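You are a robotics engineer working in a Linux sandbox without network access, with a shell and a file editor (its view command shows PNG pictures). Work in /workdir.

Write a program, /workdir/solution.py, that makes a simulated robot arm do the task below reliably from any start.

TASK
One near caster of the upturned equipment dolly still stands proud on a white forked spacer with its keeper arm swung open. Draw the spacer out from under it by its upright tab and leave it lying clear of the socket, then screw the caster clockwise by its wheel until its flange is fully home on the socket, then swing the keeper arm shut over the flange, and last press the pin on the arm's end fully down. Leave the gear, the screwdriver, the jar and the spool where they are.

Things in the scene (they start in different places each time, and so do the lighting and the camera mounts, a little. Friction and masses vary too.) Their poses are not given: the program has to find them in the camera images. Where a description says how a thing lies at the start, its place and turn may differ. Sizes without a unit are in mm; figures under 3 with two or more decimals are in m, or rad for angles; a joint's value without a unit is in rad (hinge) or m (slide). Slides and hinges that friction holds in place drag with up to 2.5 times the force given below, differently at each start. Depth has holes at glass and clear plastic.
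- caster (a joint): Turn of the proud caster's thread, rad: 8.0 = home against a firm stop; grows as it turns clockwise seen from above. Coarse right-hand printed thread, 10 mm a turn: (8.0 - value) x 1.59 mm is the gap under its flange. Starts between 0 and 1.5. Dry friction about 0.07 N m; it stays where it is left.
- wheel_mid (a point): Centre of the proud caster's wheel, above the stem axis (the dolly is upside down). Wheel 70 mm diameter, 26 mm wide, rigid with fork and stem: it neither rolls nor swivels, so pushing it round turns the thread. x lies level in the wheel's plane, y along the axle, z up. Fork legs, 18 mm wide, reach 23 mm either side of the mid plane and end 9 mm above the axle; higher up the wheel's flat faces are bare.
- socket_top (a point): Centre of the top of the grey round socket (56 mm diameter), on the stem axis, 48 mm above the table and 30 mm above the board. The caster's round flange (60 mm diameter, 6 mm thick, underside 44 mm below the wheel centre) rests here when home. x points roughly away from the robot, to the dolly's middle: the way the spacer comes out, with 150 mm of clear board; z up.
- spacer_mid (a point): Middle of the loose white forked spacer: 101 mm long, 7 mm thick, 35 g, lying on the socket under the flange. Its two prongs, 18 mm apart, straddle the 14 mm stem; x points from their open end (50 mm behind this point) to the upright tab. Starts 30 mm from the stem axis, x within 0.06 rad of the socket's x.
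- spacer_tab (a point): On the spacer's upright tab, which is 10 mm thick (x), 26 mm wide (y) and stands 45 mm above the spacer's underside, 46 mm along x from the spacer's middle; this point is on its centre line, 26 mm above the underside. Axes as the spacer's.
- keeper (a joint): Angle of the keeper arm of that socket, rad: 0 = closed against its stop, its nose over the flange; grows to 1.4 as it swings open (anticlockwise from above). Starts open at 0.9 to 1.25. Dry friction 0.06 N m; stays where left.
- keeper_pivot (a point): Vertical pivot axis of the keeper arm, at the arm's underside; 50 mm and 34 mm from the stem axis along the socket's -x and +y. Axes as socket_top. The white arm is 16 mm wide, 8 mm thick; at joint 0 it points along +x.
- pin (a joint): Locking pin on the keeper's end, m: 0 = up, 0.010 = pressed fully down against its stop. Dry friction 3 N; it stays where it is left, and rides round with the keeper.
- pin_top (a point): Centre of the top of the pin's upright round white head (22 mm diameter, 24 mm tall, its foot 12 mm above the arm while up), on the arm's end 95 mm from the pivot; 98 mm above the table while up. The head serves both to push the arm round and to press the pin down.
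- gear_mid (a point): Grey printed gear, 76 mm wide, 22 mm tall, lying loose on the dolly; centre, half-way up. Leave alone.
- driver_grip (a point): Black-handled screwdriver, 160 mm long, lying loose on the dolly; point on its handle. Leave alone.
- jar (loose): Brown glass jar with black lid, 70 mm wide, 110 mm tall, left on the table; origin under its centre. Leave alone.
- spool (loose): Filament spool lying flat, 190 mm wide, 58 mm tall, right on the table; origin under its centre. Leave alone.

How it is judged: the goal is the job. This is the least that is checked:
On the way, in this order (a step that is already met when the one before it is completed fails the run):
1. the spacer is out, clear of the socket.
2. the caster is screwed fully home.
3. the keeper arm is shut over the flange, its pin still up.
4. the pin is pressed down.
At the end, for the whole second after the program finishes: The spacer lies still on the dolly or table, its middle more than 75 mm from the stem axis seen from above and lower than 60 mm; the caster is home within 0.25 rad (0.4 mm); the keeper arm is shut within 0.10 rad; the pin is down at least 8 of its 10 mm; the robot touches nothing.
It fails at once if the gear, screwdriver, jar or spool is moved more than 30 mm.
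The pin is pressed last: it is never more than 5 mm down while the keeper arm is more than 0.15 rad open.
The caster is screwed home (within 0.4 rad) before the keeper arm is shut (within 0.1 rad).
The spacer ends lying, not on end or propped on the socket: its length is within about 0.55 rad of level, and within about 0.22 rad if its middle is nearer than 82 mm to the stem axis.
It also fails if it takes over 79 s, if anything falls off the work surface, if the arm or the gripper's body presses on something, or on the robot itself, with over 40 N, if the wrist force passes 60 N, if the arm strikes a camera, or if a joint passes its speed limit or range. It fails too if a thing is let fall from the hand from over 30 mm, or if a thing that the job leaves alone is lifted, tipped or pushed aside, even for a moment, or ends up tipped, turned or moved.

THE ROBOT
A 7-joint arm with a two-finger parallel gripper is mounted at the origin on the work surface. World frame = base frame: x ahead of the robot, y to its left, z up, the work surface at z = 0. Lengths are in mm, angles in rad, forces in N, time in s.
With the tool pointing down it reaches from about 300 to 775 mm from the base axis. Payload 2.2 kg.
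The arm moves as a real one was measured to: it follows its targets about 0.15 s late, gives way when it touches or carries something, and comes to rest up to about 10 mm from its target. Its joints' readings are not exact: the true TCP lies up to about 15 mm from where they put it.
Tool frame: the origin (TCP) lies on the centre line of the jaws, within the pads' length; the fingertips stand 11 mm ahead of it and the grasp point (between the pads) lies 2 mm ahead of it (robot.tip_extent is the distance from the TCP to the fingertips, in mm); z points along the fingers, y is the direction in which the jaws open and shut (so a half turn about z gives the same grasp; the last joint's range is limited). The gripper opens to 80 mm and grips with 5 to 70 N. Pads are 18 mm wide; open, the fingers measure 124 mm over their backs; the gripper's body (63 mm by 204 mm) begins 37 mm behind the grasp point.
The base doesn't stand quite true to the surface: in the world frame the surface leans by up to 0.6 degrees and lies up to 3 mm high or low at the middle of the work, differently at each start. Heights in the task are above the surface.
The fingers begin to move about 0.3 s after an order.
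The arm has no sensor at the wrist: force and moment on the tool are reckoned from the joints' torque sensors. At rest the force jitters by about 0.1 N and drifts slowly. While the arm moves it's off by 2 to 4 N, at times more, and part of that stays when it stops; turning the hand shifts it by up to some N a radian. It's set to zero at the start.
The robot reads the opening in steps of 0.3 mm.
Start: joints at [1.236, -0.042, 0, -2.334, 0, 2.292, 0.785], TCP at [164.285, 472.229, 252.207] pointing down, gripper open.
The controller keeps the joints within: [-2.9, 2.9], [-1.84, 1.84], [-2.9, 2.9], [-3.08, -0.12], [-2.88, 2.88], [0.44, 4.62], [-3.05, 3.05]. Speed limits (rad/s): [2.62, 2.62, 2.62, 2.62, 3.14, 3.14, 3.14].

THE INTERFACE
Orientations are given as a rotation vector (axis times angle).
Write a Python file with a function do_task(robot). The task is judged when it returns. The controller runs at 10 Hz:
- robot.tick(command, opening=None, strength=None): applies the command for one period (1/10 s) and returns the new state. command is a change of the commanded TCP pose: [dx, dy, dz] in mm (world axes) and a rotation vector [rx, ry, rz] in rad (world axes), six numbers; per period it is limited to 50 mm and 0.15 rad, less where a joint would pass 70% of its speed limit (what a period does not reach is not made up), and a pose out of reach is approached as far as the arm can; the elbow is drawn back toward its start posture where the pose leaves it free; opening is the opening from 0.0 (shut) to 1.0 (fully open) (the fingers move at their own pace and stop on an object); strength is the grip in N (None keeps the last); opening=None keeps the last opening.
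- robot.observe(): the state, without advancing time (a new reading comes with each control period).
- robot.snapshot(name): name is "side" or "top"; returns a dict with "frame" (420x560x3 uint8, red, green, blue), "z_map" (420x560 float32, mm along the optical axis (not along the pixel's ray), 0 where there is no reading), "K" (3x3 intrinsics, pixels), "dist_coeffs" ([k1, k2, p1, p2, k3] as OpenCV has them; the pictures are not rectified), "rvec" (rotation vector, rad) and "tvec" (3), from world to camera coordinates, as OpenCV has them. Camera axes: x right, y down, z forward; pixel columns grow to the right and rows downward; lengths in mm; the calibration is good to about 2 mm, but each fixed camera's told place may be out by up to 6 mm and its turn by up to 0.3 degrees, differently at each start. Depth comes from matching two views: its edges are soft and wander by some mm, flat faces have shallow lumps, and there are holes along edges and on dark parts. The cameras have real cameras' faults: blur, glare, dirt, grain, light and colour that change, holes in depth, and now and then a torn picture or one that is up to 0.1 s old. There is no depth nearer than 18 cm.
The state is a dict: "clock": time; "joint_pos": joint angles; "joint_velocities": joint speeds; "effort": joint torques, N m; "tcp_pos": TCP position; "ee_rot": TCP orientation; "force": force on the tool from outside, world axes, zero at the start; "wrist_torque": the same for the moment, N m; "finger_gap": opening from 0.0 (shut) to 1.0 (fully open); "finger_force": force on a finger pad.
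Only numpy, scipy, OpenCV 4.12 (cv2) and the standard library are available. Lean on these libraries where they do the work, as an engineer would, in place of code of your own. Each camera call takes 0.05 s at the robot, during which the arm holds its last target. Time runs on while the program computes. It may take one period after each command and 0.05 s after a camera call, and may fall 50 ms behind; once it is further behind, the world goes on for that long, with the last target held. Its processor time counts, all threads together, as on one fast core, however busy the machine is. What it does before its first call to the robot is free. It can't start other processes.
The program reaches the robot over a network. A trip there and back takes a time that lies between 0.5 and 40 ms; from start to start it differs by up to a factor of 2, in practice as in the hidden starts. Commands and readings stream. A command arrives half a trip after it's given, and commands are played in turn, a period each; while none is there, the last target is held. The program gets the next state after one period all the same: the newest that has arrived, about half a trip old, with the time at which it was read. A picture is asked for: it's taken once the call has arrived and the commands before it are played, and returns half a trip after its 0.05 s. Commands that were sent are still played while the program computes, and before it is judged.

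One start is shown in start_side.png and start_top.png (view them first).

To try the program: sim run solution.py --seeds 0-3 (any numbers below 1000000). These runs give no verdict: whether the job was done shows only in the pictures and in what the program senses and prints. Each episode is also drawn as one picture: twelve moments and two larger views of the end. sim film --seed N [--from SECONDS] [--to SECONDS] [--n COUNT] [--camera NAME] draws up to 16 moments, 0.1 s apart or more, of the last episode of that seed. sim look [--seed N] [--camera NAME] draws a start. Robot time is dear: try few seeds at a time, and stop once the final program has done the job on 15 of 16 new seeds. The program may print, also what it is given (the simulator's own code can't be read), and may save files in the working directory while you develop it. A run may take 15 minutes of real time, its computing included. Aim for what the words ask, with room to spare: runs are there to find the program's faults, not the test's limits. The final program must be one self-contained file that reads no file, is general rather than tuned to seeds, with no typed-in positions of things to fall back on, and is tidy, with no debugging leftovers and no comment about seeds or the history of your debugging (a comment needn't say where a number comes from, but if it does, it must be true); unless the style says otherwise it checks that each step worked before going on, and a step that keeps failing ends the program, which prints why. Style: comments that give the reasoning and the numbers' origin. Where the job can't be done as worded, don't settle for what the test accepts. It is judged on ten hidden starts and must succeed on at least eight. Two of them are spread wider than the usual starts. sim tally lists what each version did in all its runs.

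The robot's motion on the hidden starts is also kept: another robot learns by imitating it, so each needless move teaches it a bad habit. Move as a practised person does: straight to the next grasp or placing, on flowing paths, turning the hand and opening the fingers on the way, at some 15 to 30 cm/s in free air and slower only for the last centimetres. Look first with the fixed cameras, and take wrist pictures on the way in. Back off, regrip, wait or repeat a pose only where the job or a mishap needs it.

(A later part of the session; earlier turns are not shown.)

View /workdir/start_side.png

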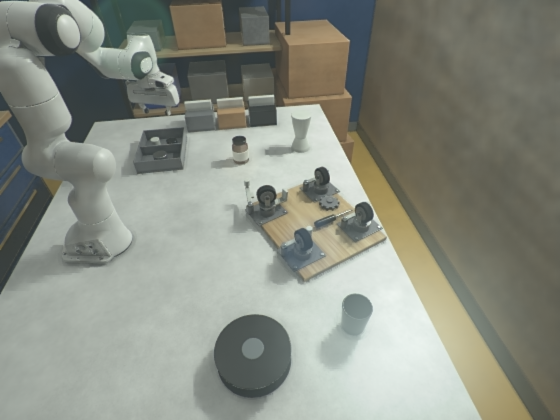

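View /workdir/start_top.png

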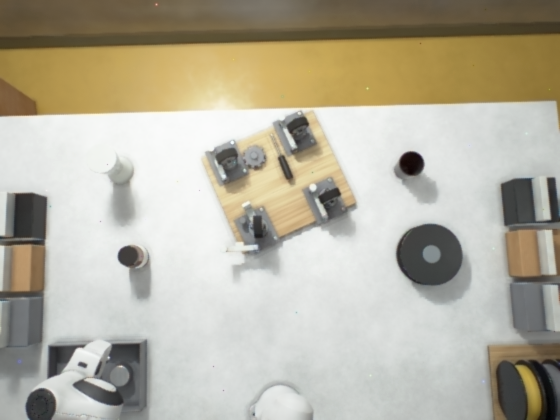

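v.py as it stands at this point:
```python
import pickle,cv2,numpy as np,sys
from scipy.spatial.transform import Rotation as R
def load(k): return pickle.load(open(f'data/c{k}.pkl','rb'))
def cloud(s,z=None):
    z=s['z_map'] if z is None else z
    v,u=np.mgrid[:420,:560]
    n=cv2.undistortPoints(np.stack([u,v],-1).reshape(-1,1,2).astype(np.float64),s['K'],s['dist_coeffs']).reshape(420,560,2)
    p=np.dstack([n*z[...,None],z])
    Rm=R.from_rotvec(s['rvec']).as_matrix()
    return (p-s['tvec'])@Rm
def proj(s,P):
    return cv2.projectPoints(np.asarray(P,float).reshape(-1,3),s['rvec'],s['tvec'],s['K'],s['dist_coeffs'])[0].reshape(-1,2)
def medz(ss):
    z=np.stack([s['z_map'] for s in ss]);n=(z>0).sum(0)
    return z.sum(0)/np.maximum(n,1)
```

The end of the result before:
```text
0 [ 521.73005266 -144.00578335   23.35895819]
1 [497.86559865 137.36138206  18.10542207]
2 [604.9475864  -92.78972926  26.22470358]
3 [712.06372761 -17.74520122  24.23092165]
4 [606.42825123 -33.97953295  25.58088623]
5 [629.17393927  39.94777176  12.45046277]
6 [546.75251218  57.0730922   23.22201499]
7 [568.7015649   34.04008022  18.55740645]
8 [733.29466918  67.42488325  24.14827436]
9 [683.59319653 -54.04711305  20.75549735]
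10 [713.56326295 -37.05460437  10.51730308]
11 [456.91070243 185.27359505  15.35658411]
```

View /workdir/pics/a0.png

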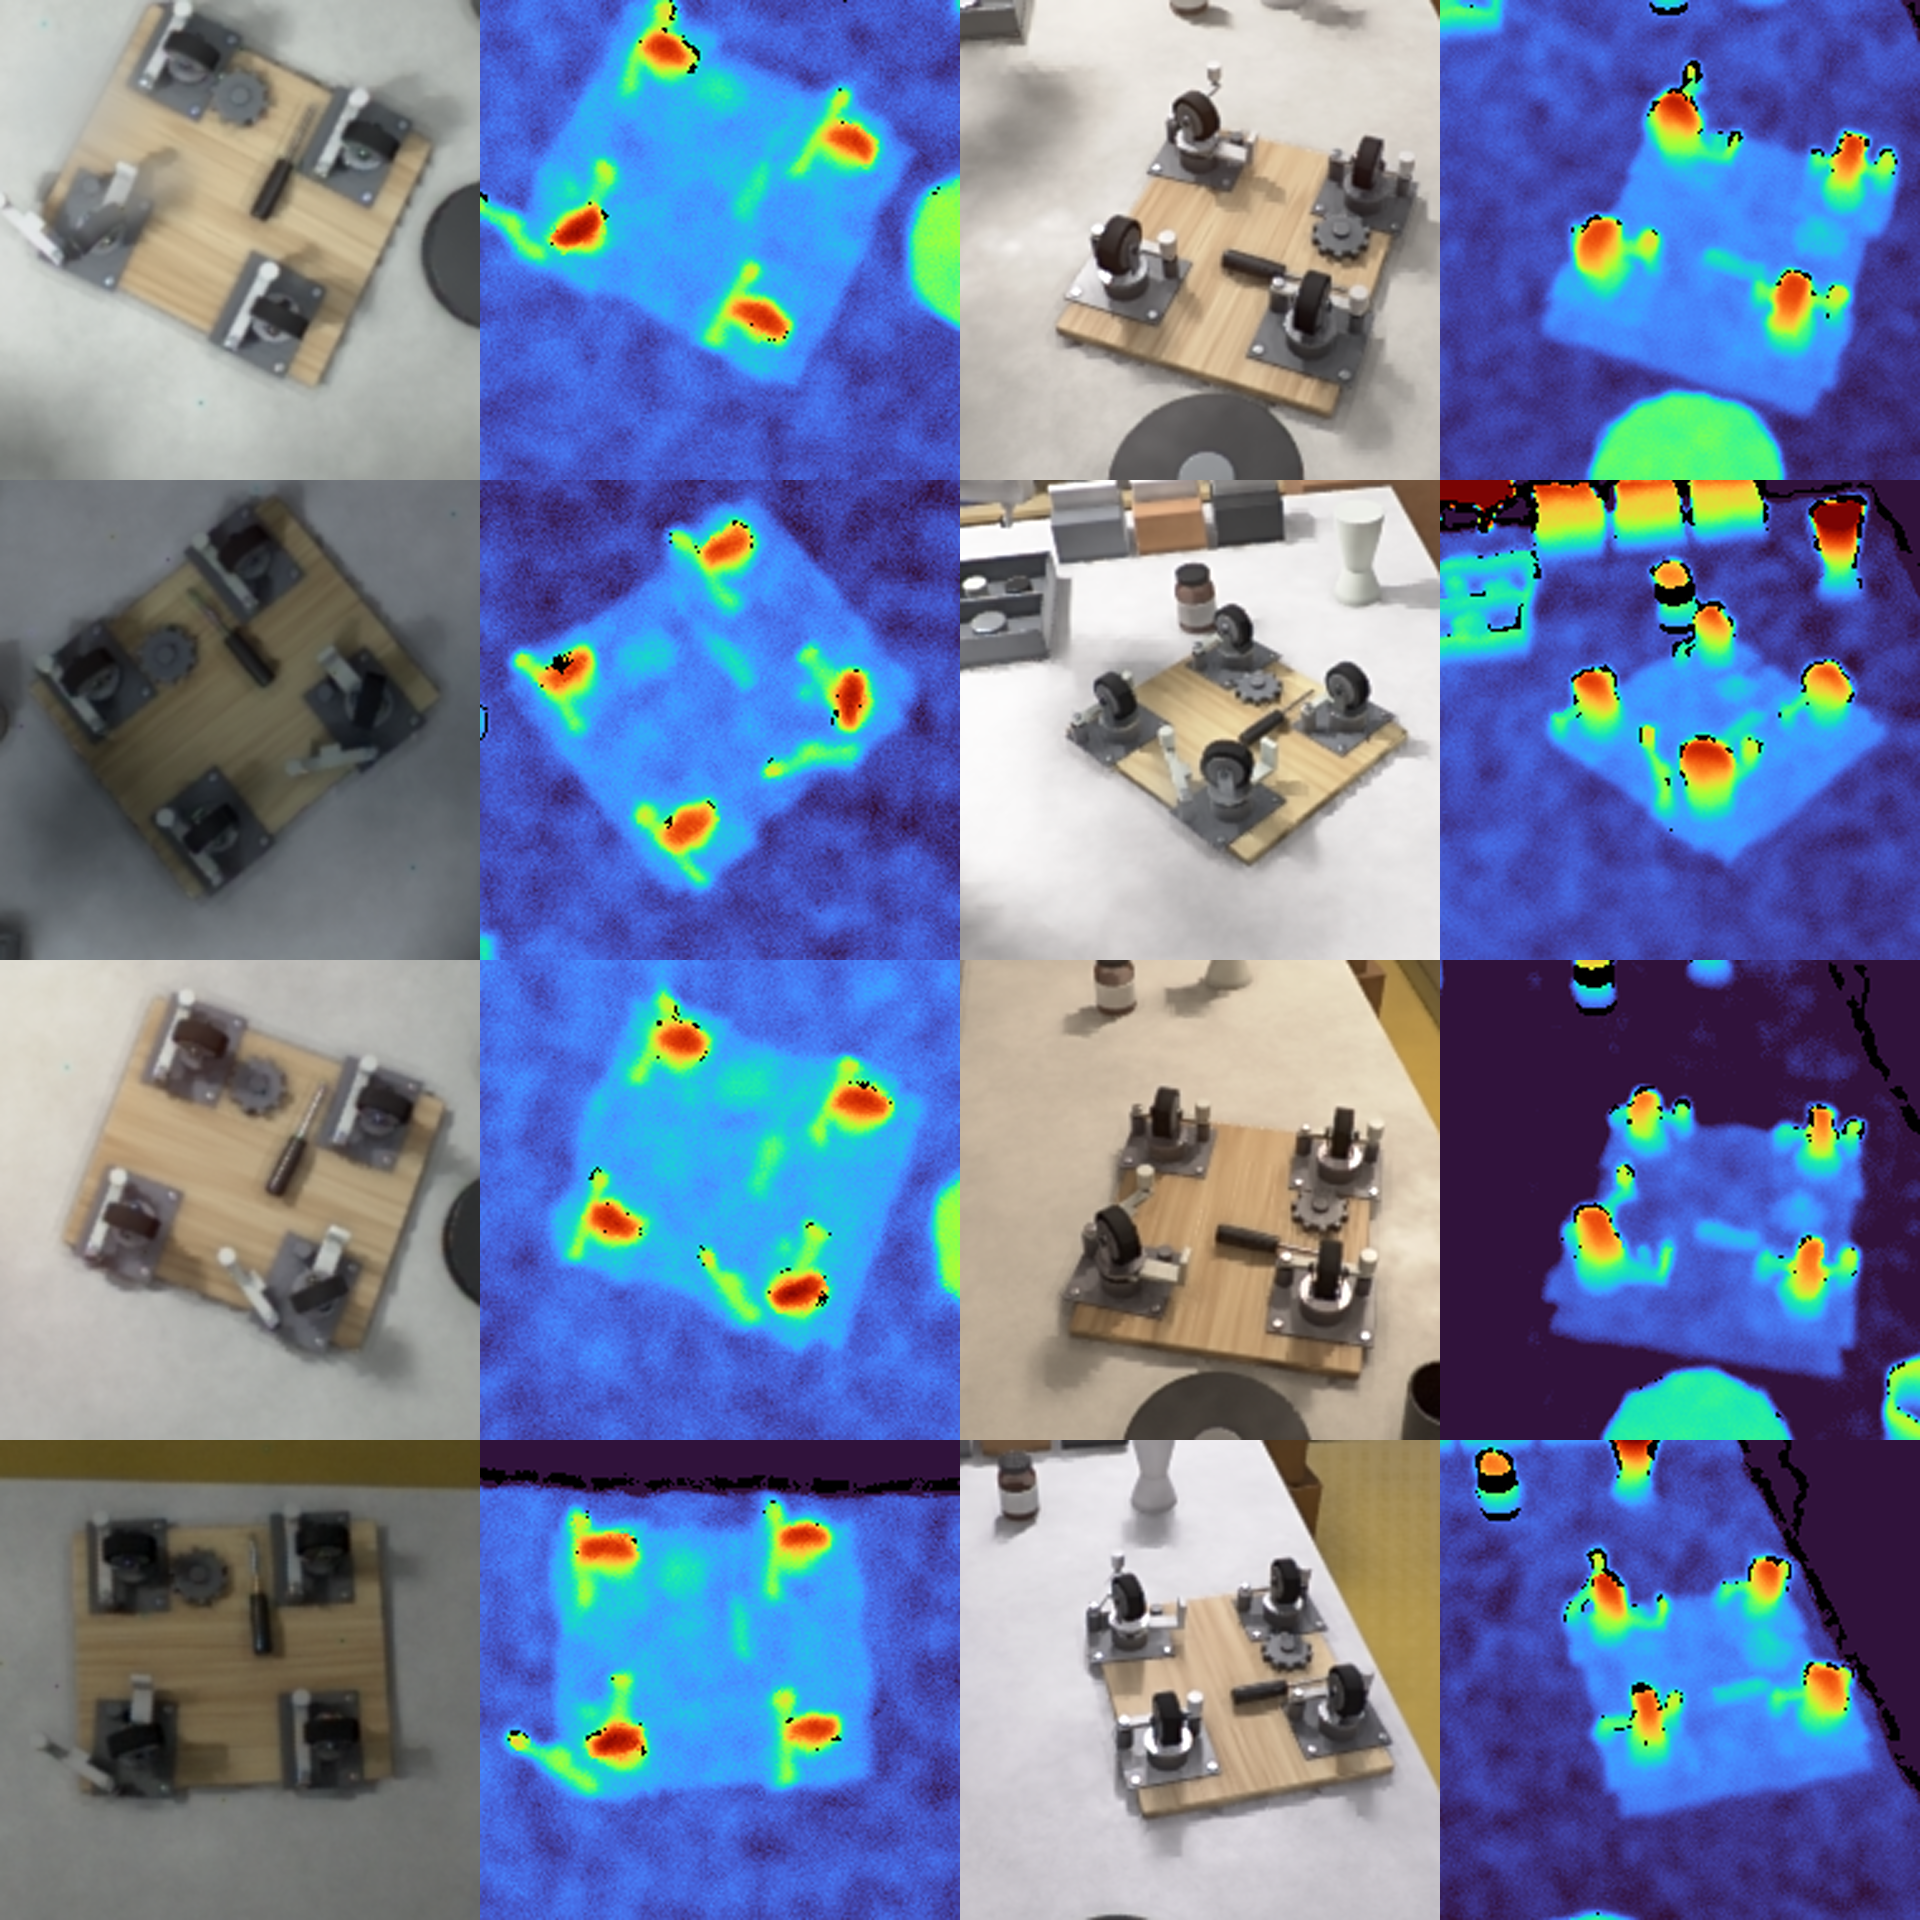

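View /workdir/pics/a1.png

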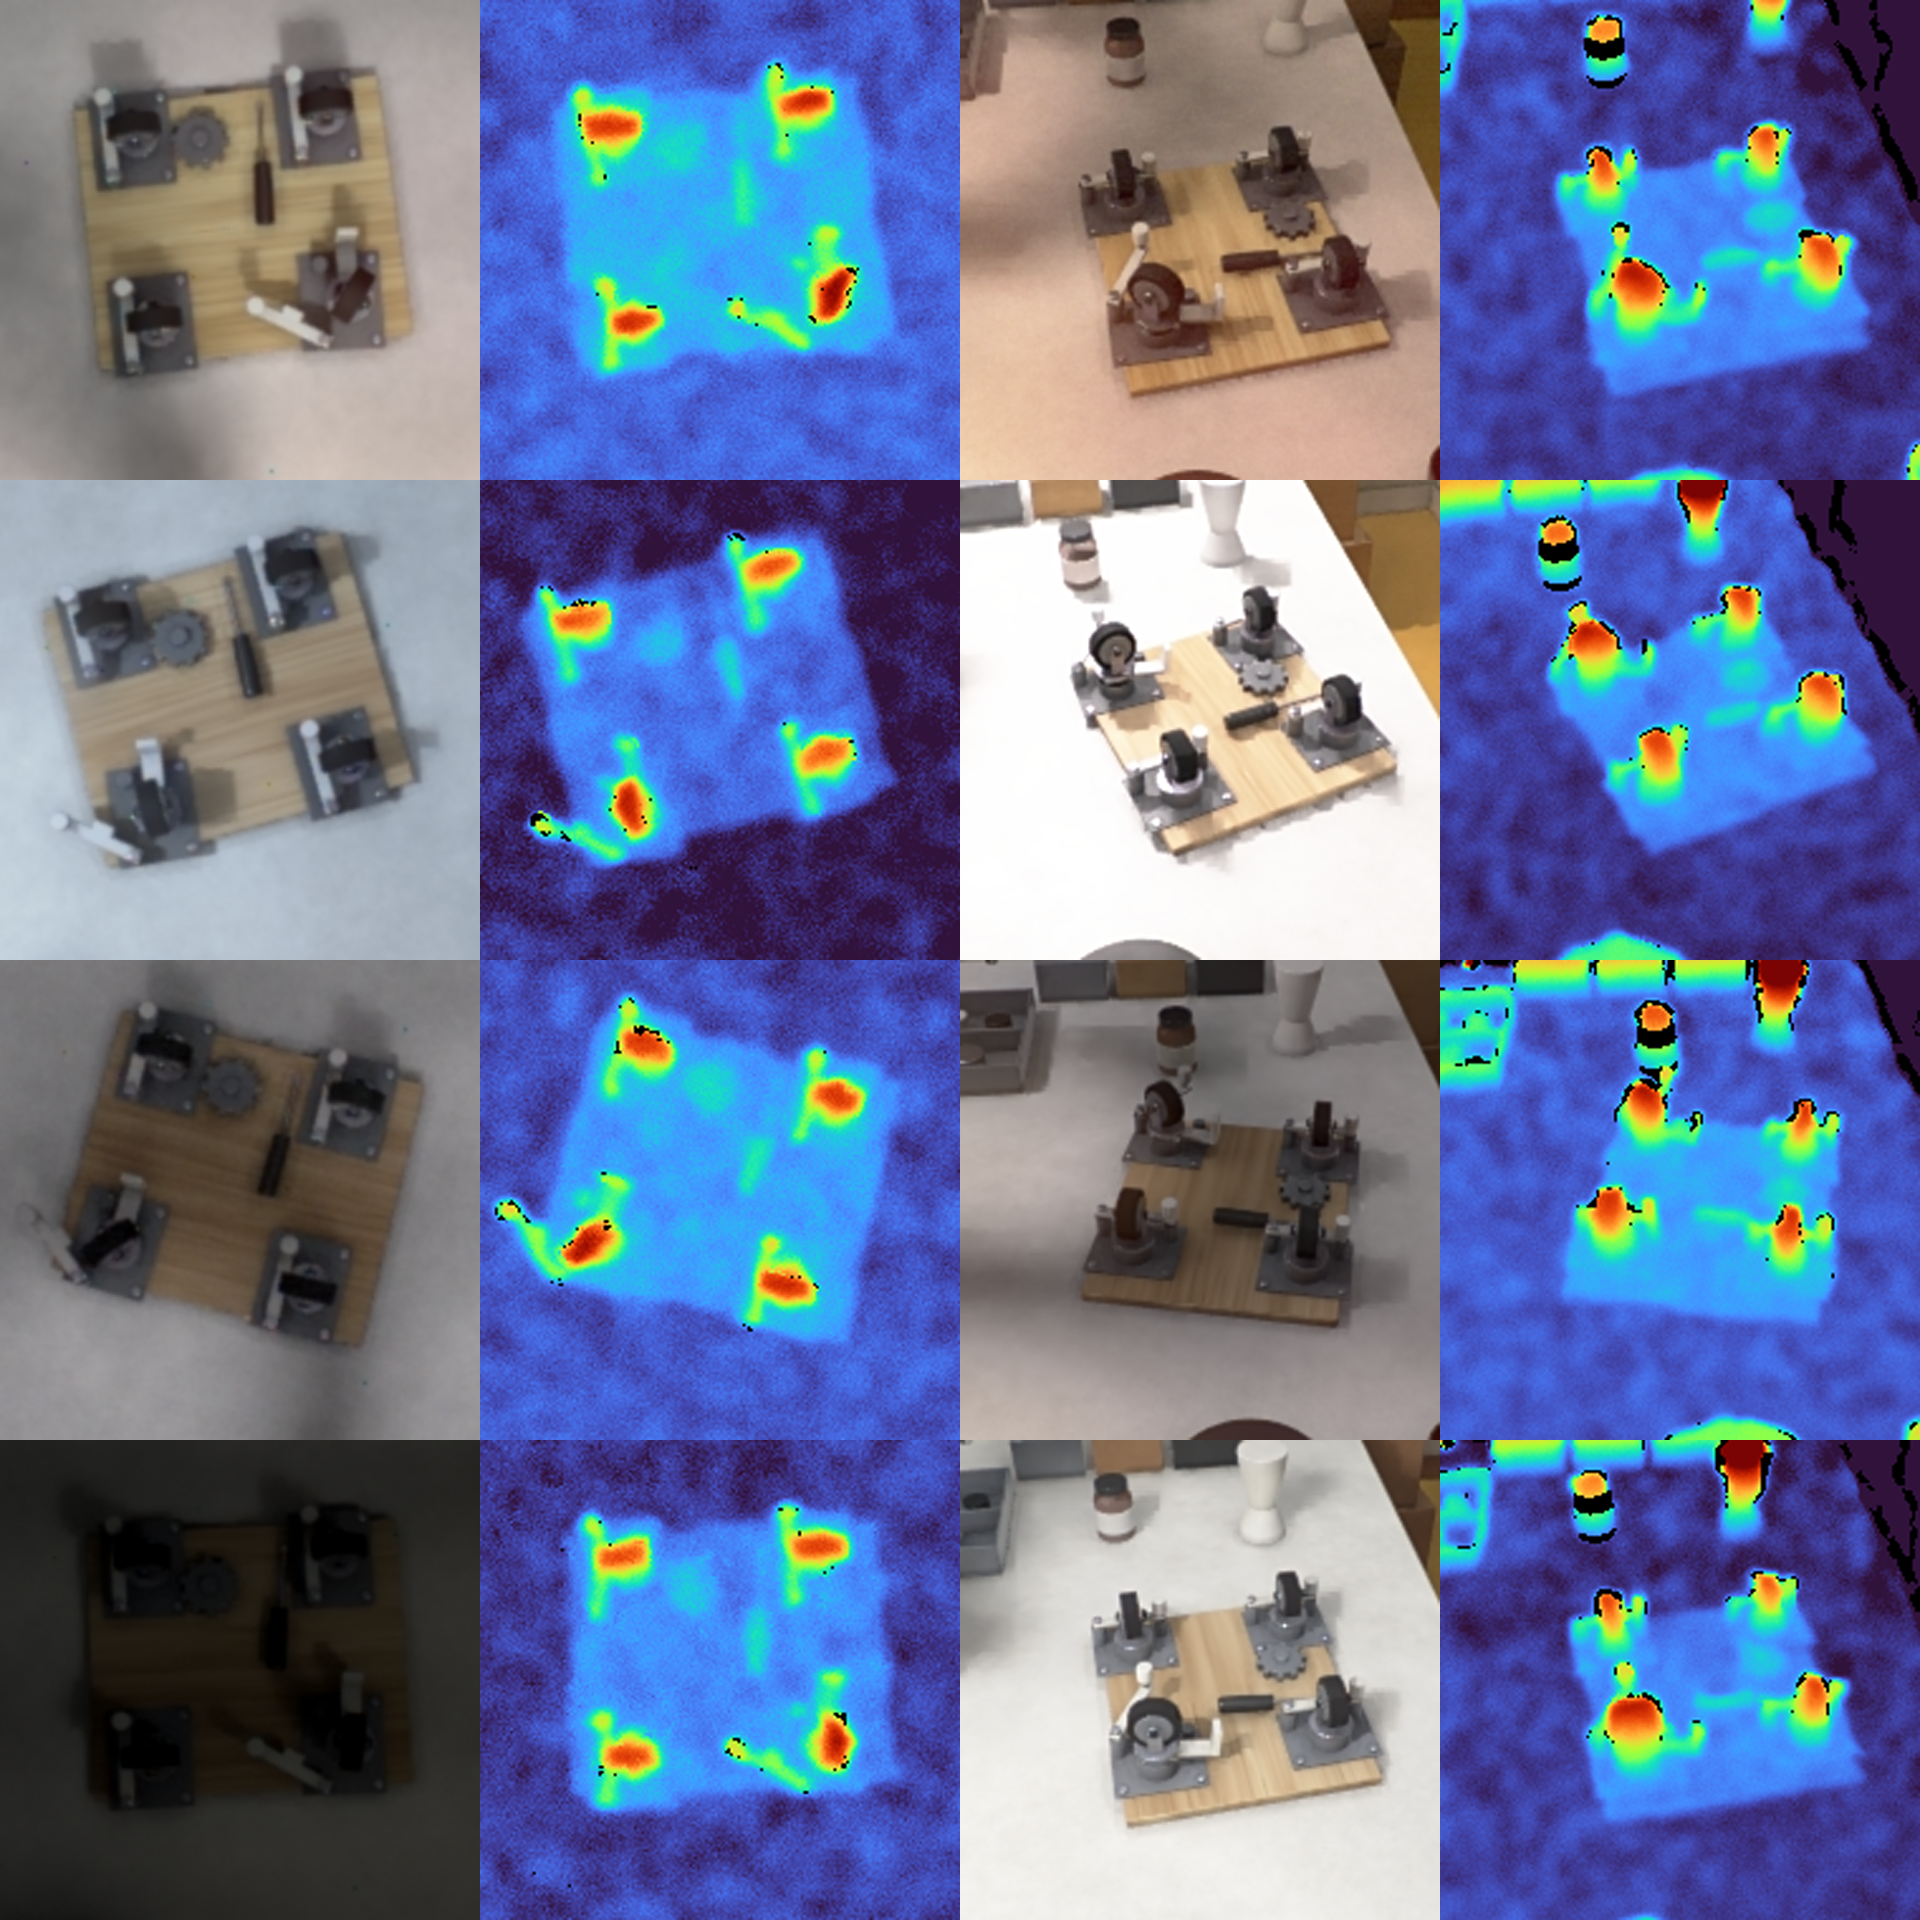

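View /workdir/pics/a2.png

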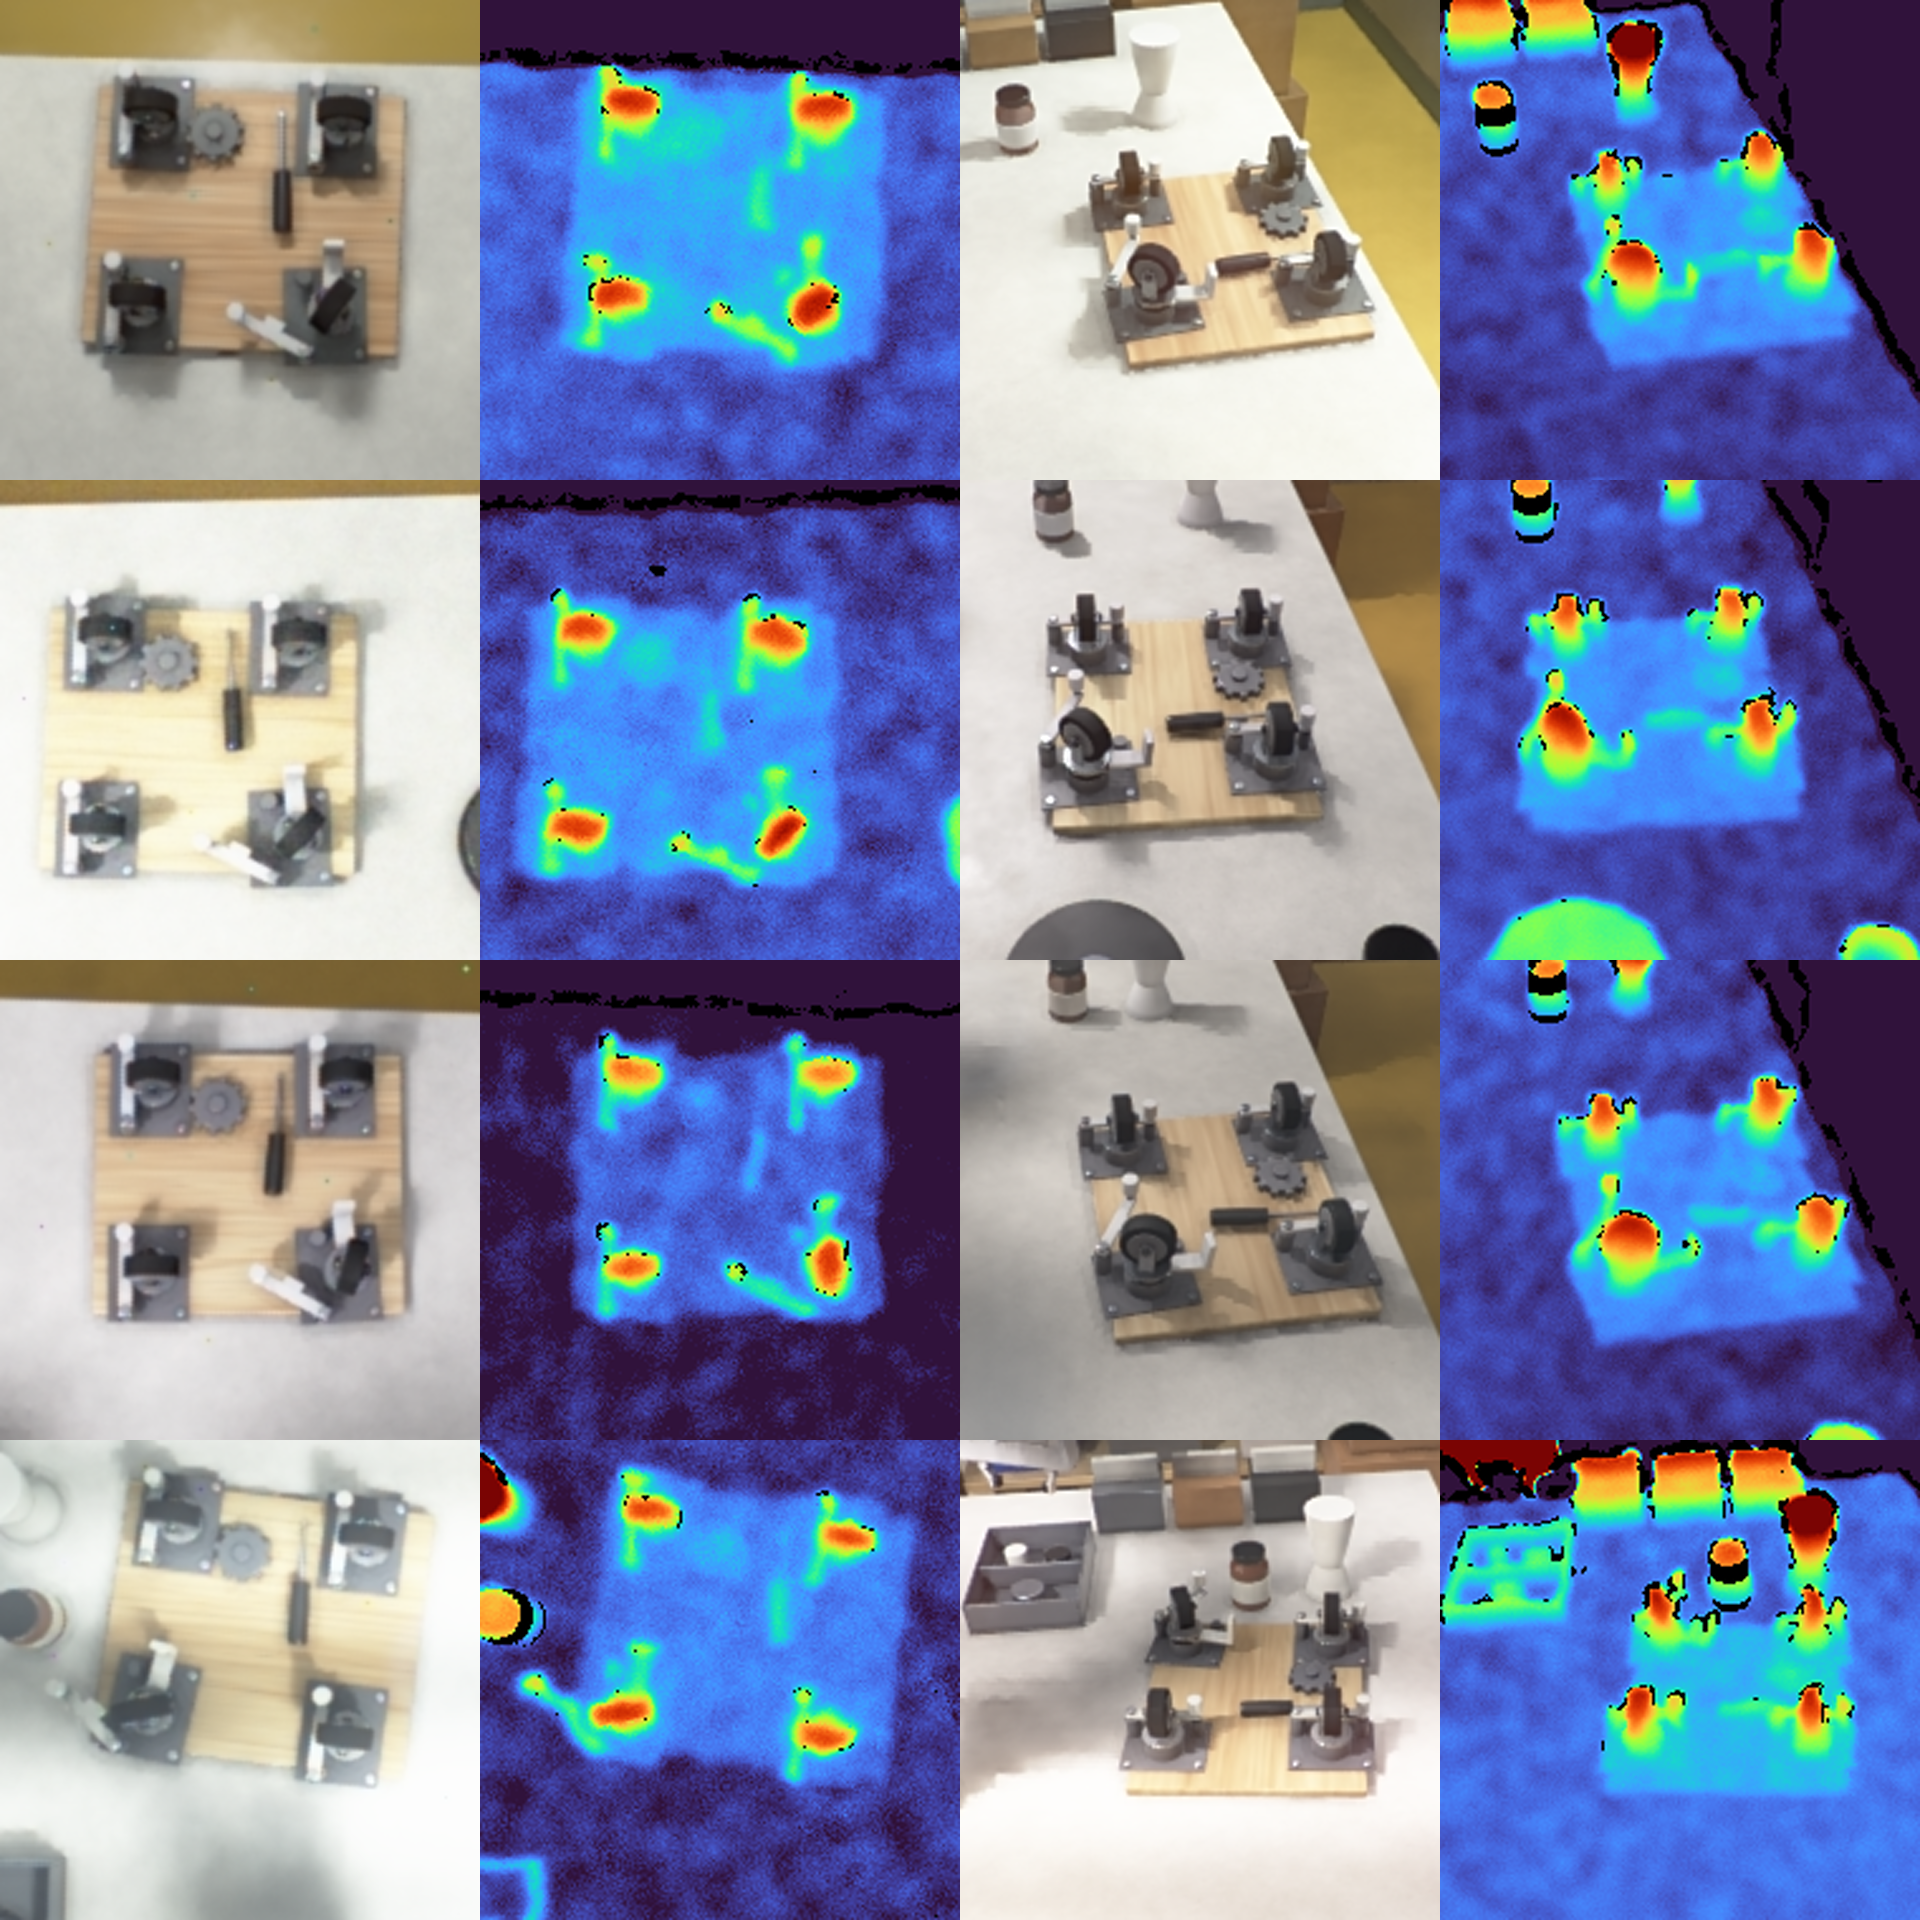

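```bash
cd /workdir; cat >> v.py <<'E'
from scipy import ndimage as ni
def level(ss):
    s=ss[0];z=medz(ss);P=cloud(s,z)
    C=-R.from_rotvec(s['rvec']).as_matrix().T@s['tvec']
    m=(z>0)&(P[...,0]>200)&(P[...,0]<830)&(abs(P[...,1])<450)&(abs(P[...,2])<45)
    Q=P[m];A=np.c_[Q[:,:2]-[500,0],np.ones(len(Q))]
    k=abs(Q[:,2]-np.median(Q[:,2]))<12
    for t in(8,7,6,6):
        c=np.linalg.lstsq(A[k],Q[k,2],rcond=None)[0];k=abs(Q[:,2]-A@c)<t
    z=z*C[2]/(C[2]-c[2]);P=cloud(s,z)
    return z,P,c,np.std((Q[:,2]-A@c)[k])
E
python3 - <<'E'
from v import *
T=[]
for k in range(12):
    d=load(k);z,P,c,sd=level(d['top']);_,_,c2,sd2=level(d['side'])
    h=P[...,2]-(P[...,0]-500)*c[0]-P[...,1]*c[1]
    lab,n=ni.label((h>100)&(z>0)&(P[...,0]>250)&(abs(P[...,1])<450))
    W=[]
    for i in range(1,n+1):
        m=lab==i
        if 40<m.sum()<330 and h[m].max()<160 and h[m].max()>115: W.append([*P[m][:,:2].mean(0),np.percentile(h[m],90),m.sum()])
    W=np.array(W);print(k,c.round(4),c2.round(4),sd.round(1),sd2.round(1),W.round().astype(int).tolist())
    near=W[np.argsort(W[:,0])]
    w=W[np.argmax(W[:,2])]
    row=[]
    for n in('top','side'):
        s=d[n][0];f=np.mean([x['frame'] for x in d[n]],0)
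        u,v=proj(s,[w[0]+10,w[1]+30,70])[0].astype(int);r=40
        im=f[v-r:v+r,u-r:u+r,::-1];im=(im/im.max())**.7*255
        row.append(cv2.resize(im.astype('u1'),(480,480),interpolation=cv2.INTER_CUBIC))
    T.append(np.hstack(row))
cv2.imwrite('pics/a.png',np.vstack([np.hstack(T[i:i+2]) for i in (0,2,4,8)]))
E
```

View /workdir/pics/a.png

```text
0 [9.0000e-04 5.6000e-03 6.9743e+00] [-0.0053  0.0086  0.9856] 2.8 2.2 [[717, -74, 125, 136], [605, -292, 124, 139], [503, 29, 136, 174], [400, -181, 125, 167]]
1 [-0.0093  0.0037  0.9376] [-1.070e-02 -1.000e-04  1.315e+00] 2.8 2.2 [[676, 122, 125, 162], [529, 312, 126, 132], [490, -24, 137, 174], [344, 170, 121, 167]]
2 [ 9.9000e-03 -7.0000e-04  9.1301e+00] [ 1.1700e-02 -2.9000e-03 -1.3218e+01] 2.8 2.2 [[763, -37, 120, 131], [691, -255, 122, 150], [541, 41, 125, 147], [461, -181, 135, 174]]
3 [4.0000e-03 8.0000e-03 6.4572e+00] [ 0.0058  0.0084 -1.8213] 2.8 2.2 [[853, -115, 125, 127], [834, 126, 122, 148], [614, -129, 123, 123], [594, 106, 136, 177]]
4 [-6.8000e-03 -1.0000e-03  8.5741e+00] [-0.0086  0.0012  0.0243] 2.7 2.1 [[742, -133, 127, 133], [711, 105, 121, 165], [509, -166, 137, 169], [473, 71, 123, 107]]
5 [-8.0000e-04  8.6000e-03 -7.0597e+00] [ 0.0018  0.0104 -0.4409] 2.7 2.1 [[778, -23, 126, 161], [717, 205, 123, 159], [550, -84, 123, 169], [491, 144, 140, 184]]
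6 [-6.6000e-03  6.0000e-04  4.9828e+00] [-1.7000e-03  8.0000e-04  5.7681e+00] 2.7 2.2 [[701, 148, 123, 148], [641, -82, 123, 141], [463, 209, 135, 176], [418, -22, 126, 150]]
7 [-0.005  -0.0028  0.3445] [-0.0057 -0.0049 -1.4423] 2.8 2.2 [[700, -76, 124, 155], [683, 157, 121, 142], [465, -101, 136, 157], [444, 139, 124, 143]]
8 [0.0103 0.008  4.2584] [0.0039 0.0087 0.575 ] 2.7 2.1 [[858, 181, 124, 151], [857, -54, 122, 162], [620, 187, 122, 137], [611, -48, 133, 190]]
9 [-2.6000e-03 -4.6000e-03  2.7624e+00] [-7.5000e-03 -2.0000e-04  2.0116e+00] 2.8 2.1 [[761, 113, 123, 143], [748, -121, 120, 169], [520, 124, 124, 164], [505, -119, 136, 152]]
10 [-9.3000e-03  8.1000e-03 -9.0758e+00] [-0.0096  0.0073  1.0276] 2.7 2.2 [[830, 80, 122, 155], [835, -161, 122, 146], [597, -165, 136, 191], [589, 72, 125, 135]]
11 [ 1.0000e-03 -2.8000e-03 -1.6765e+00] [ 4.70000e-03 -5.00000e-04  1.18072e+01] 2.8 2.2 [[633, 266, 124, 134], [598, 25, 123, 108], [391, 291, 131, 169], [361, 54, 123, 135]]
```

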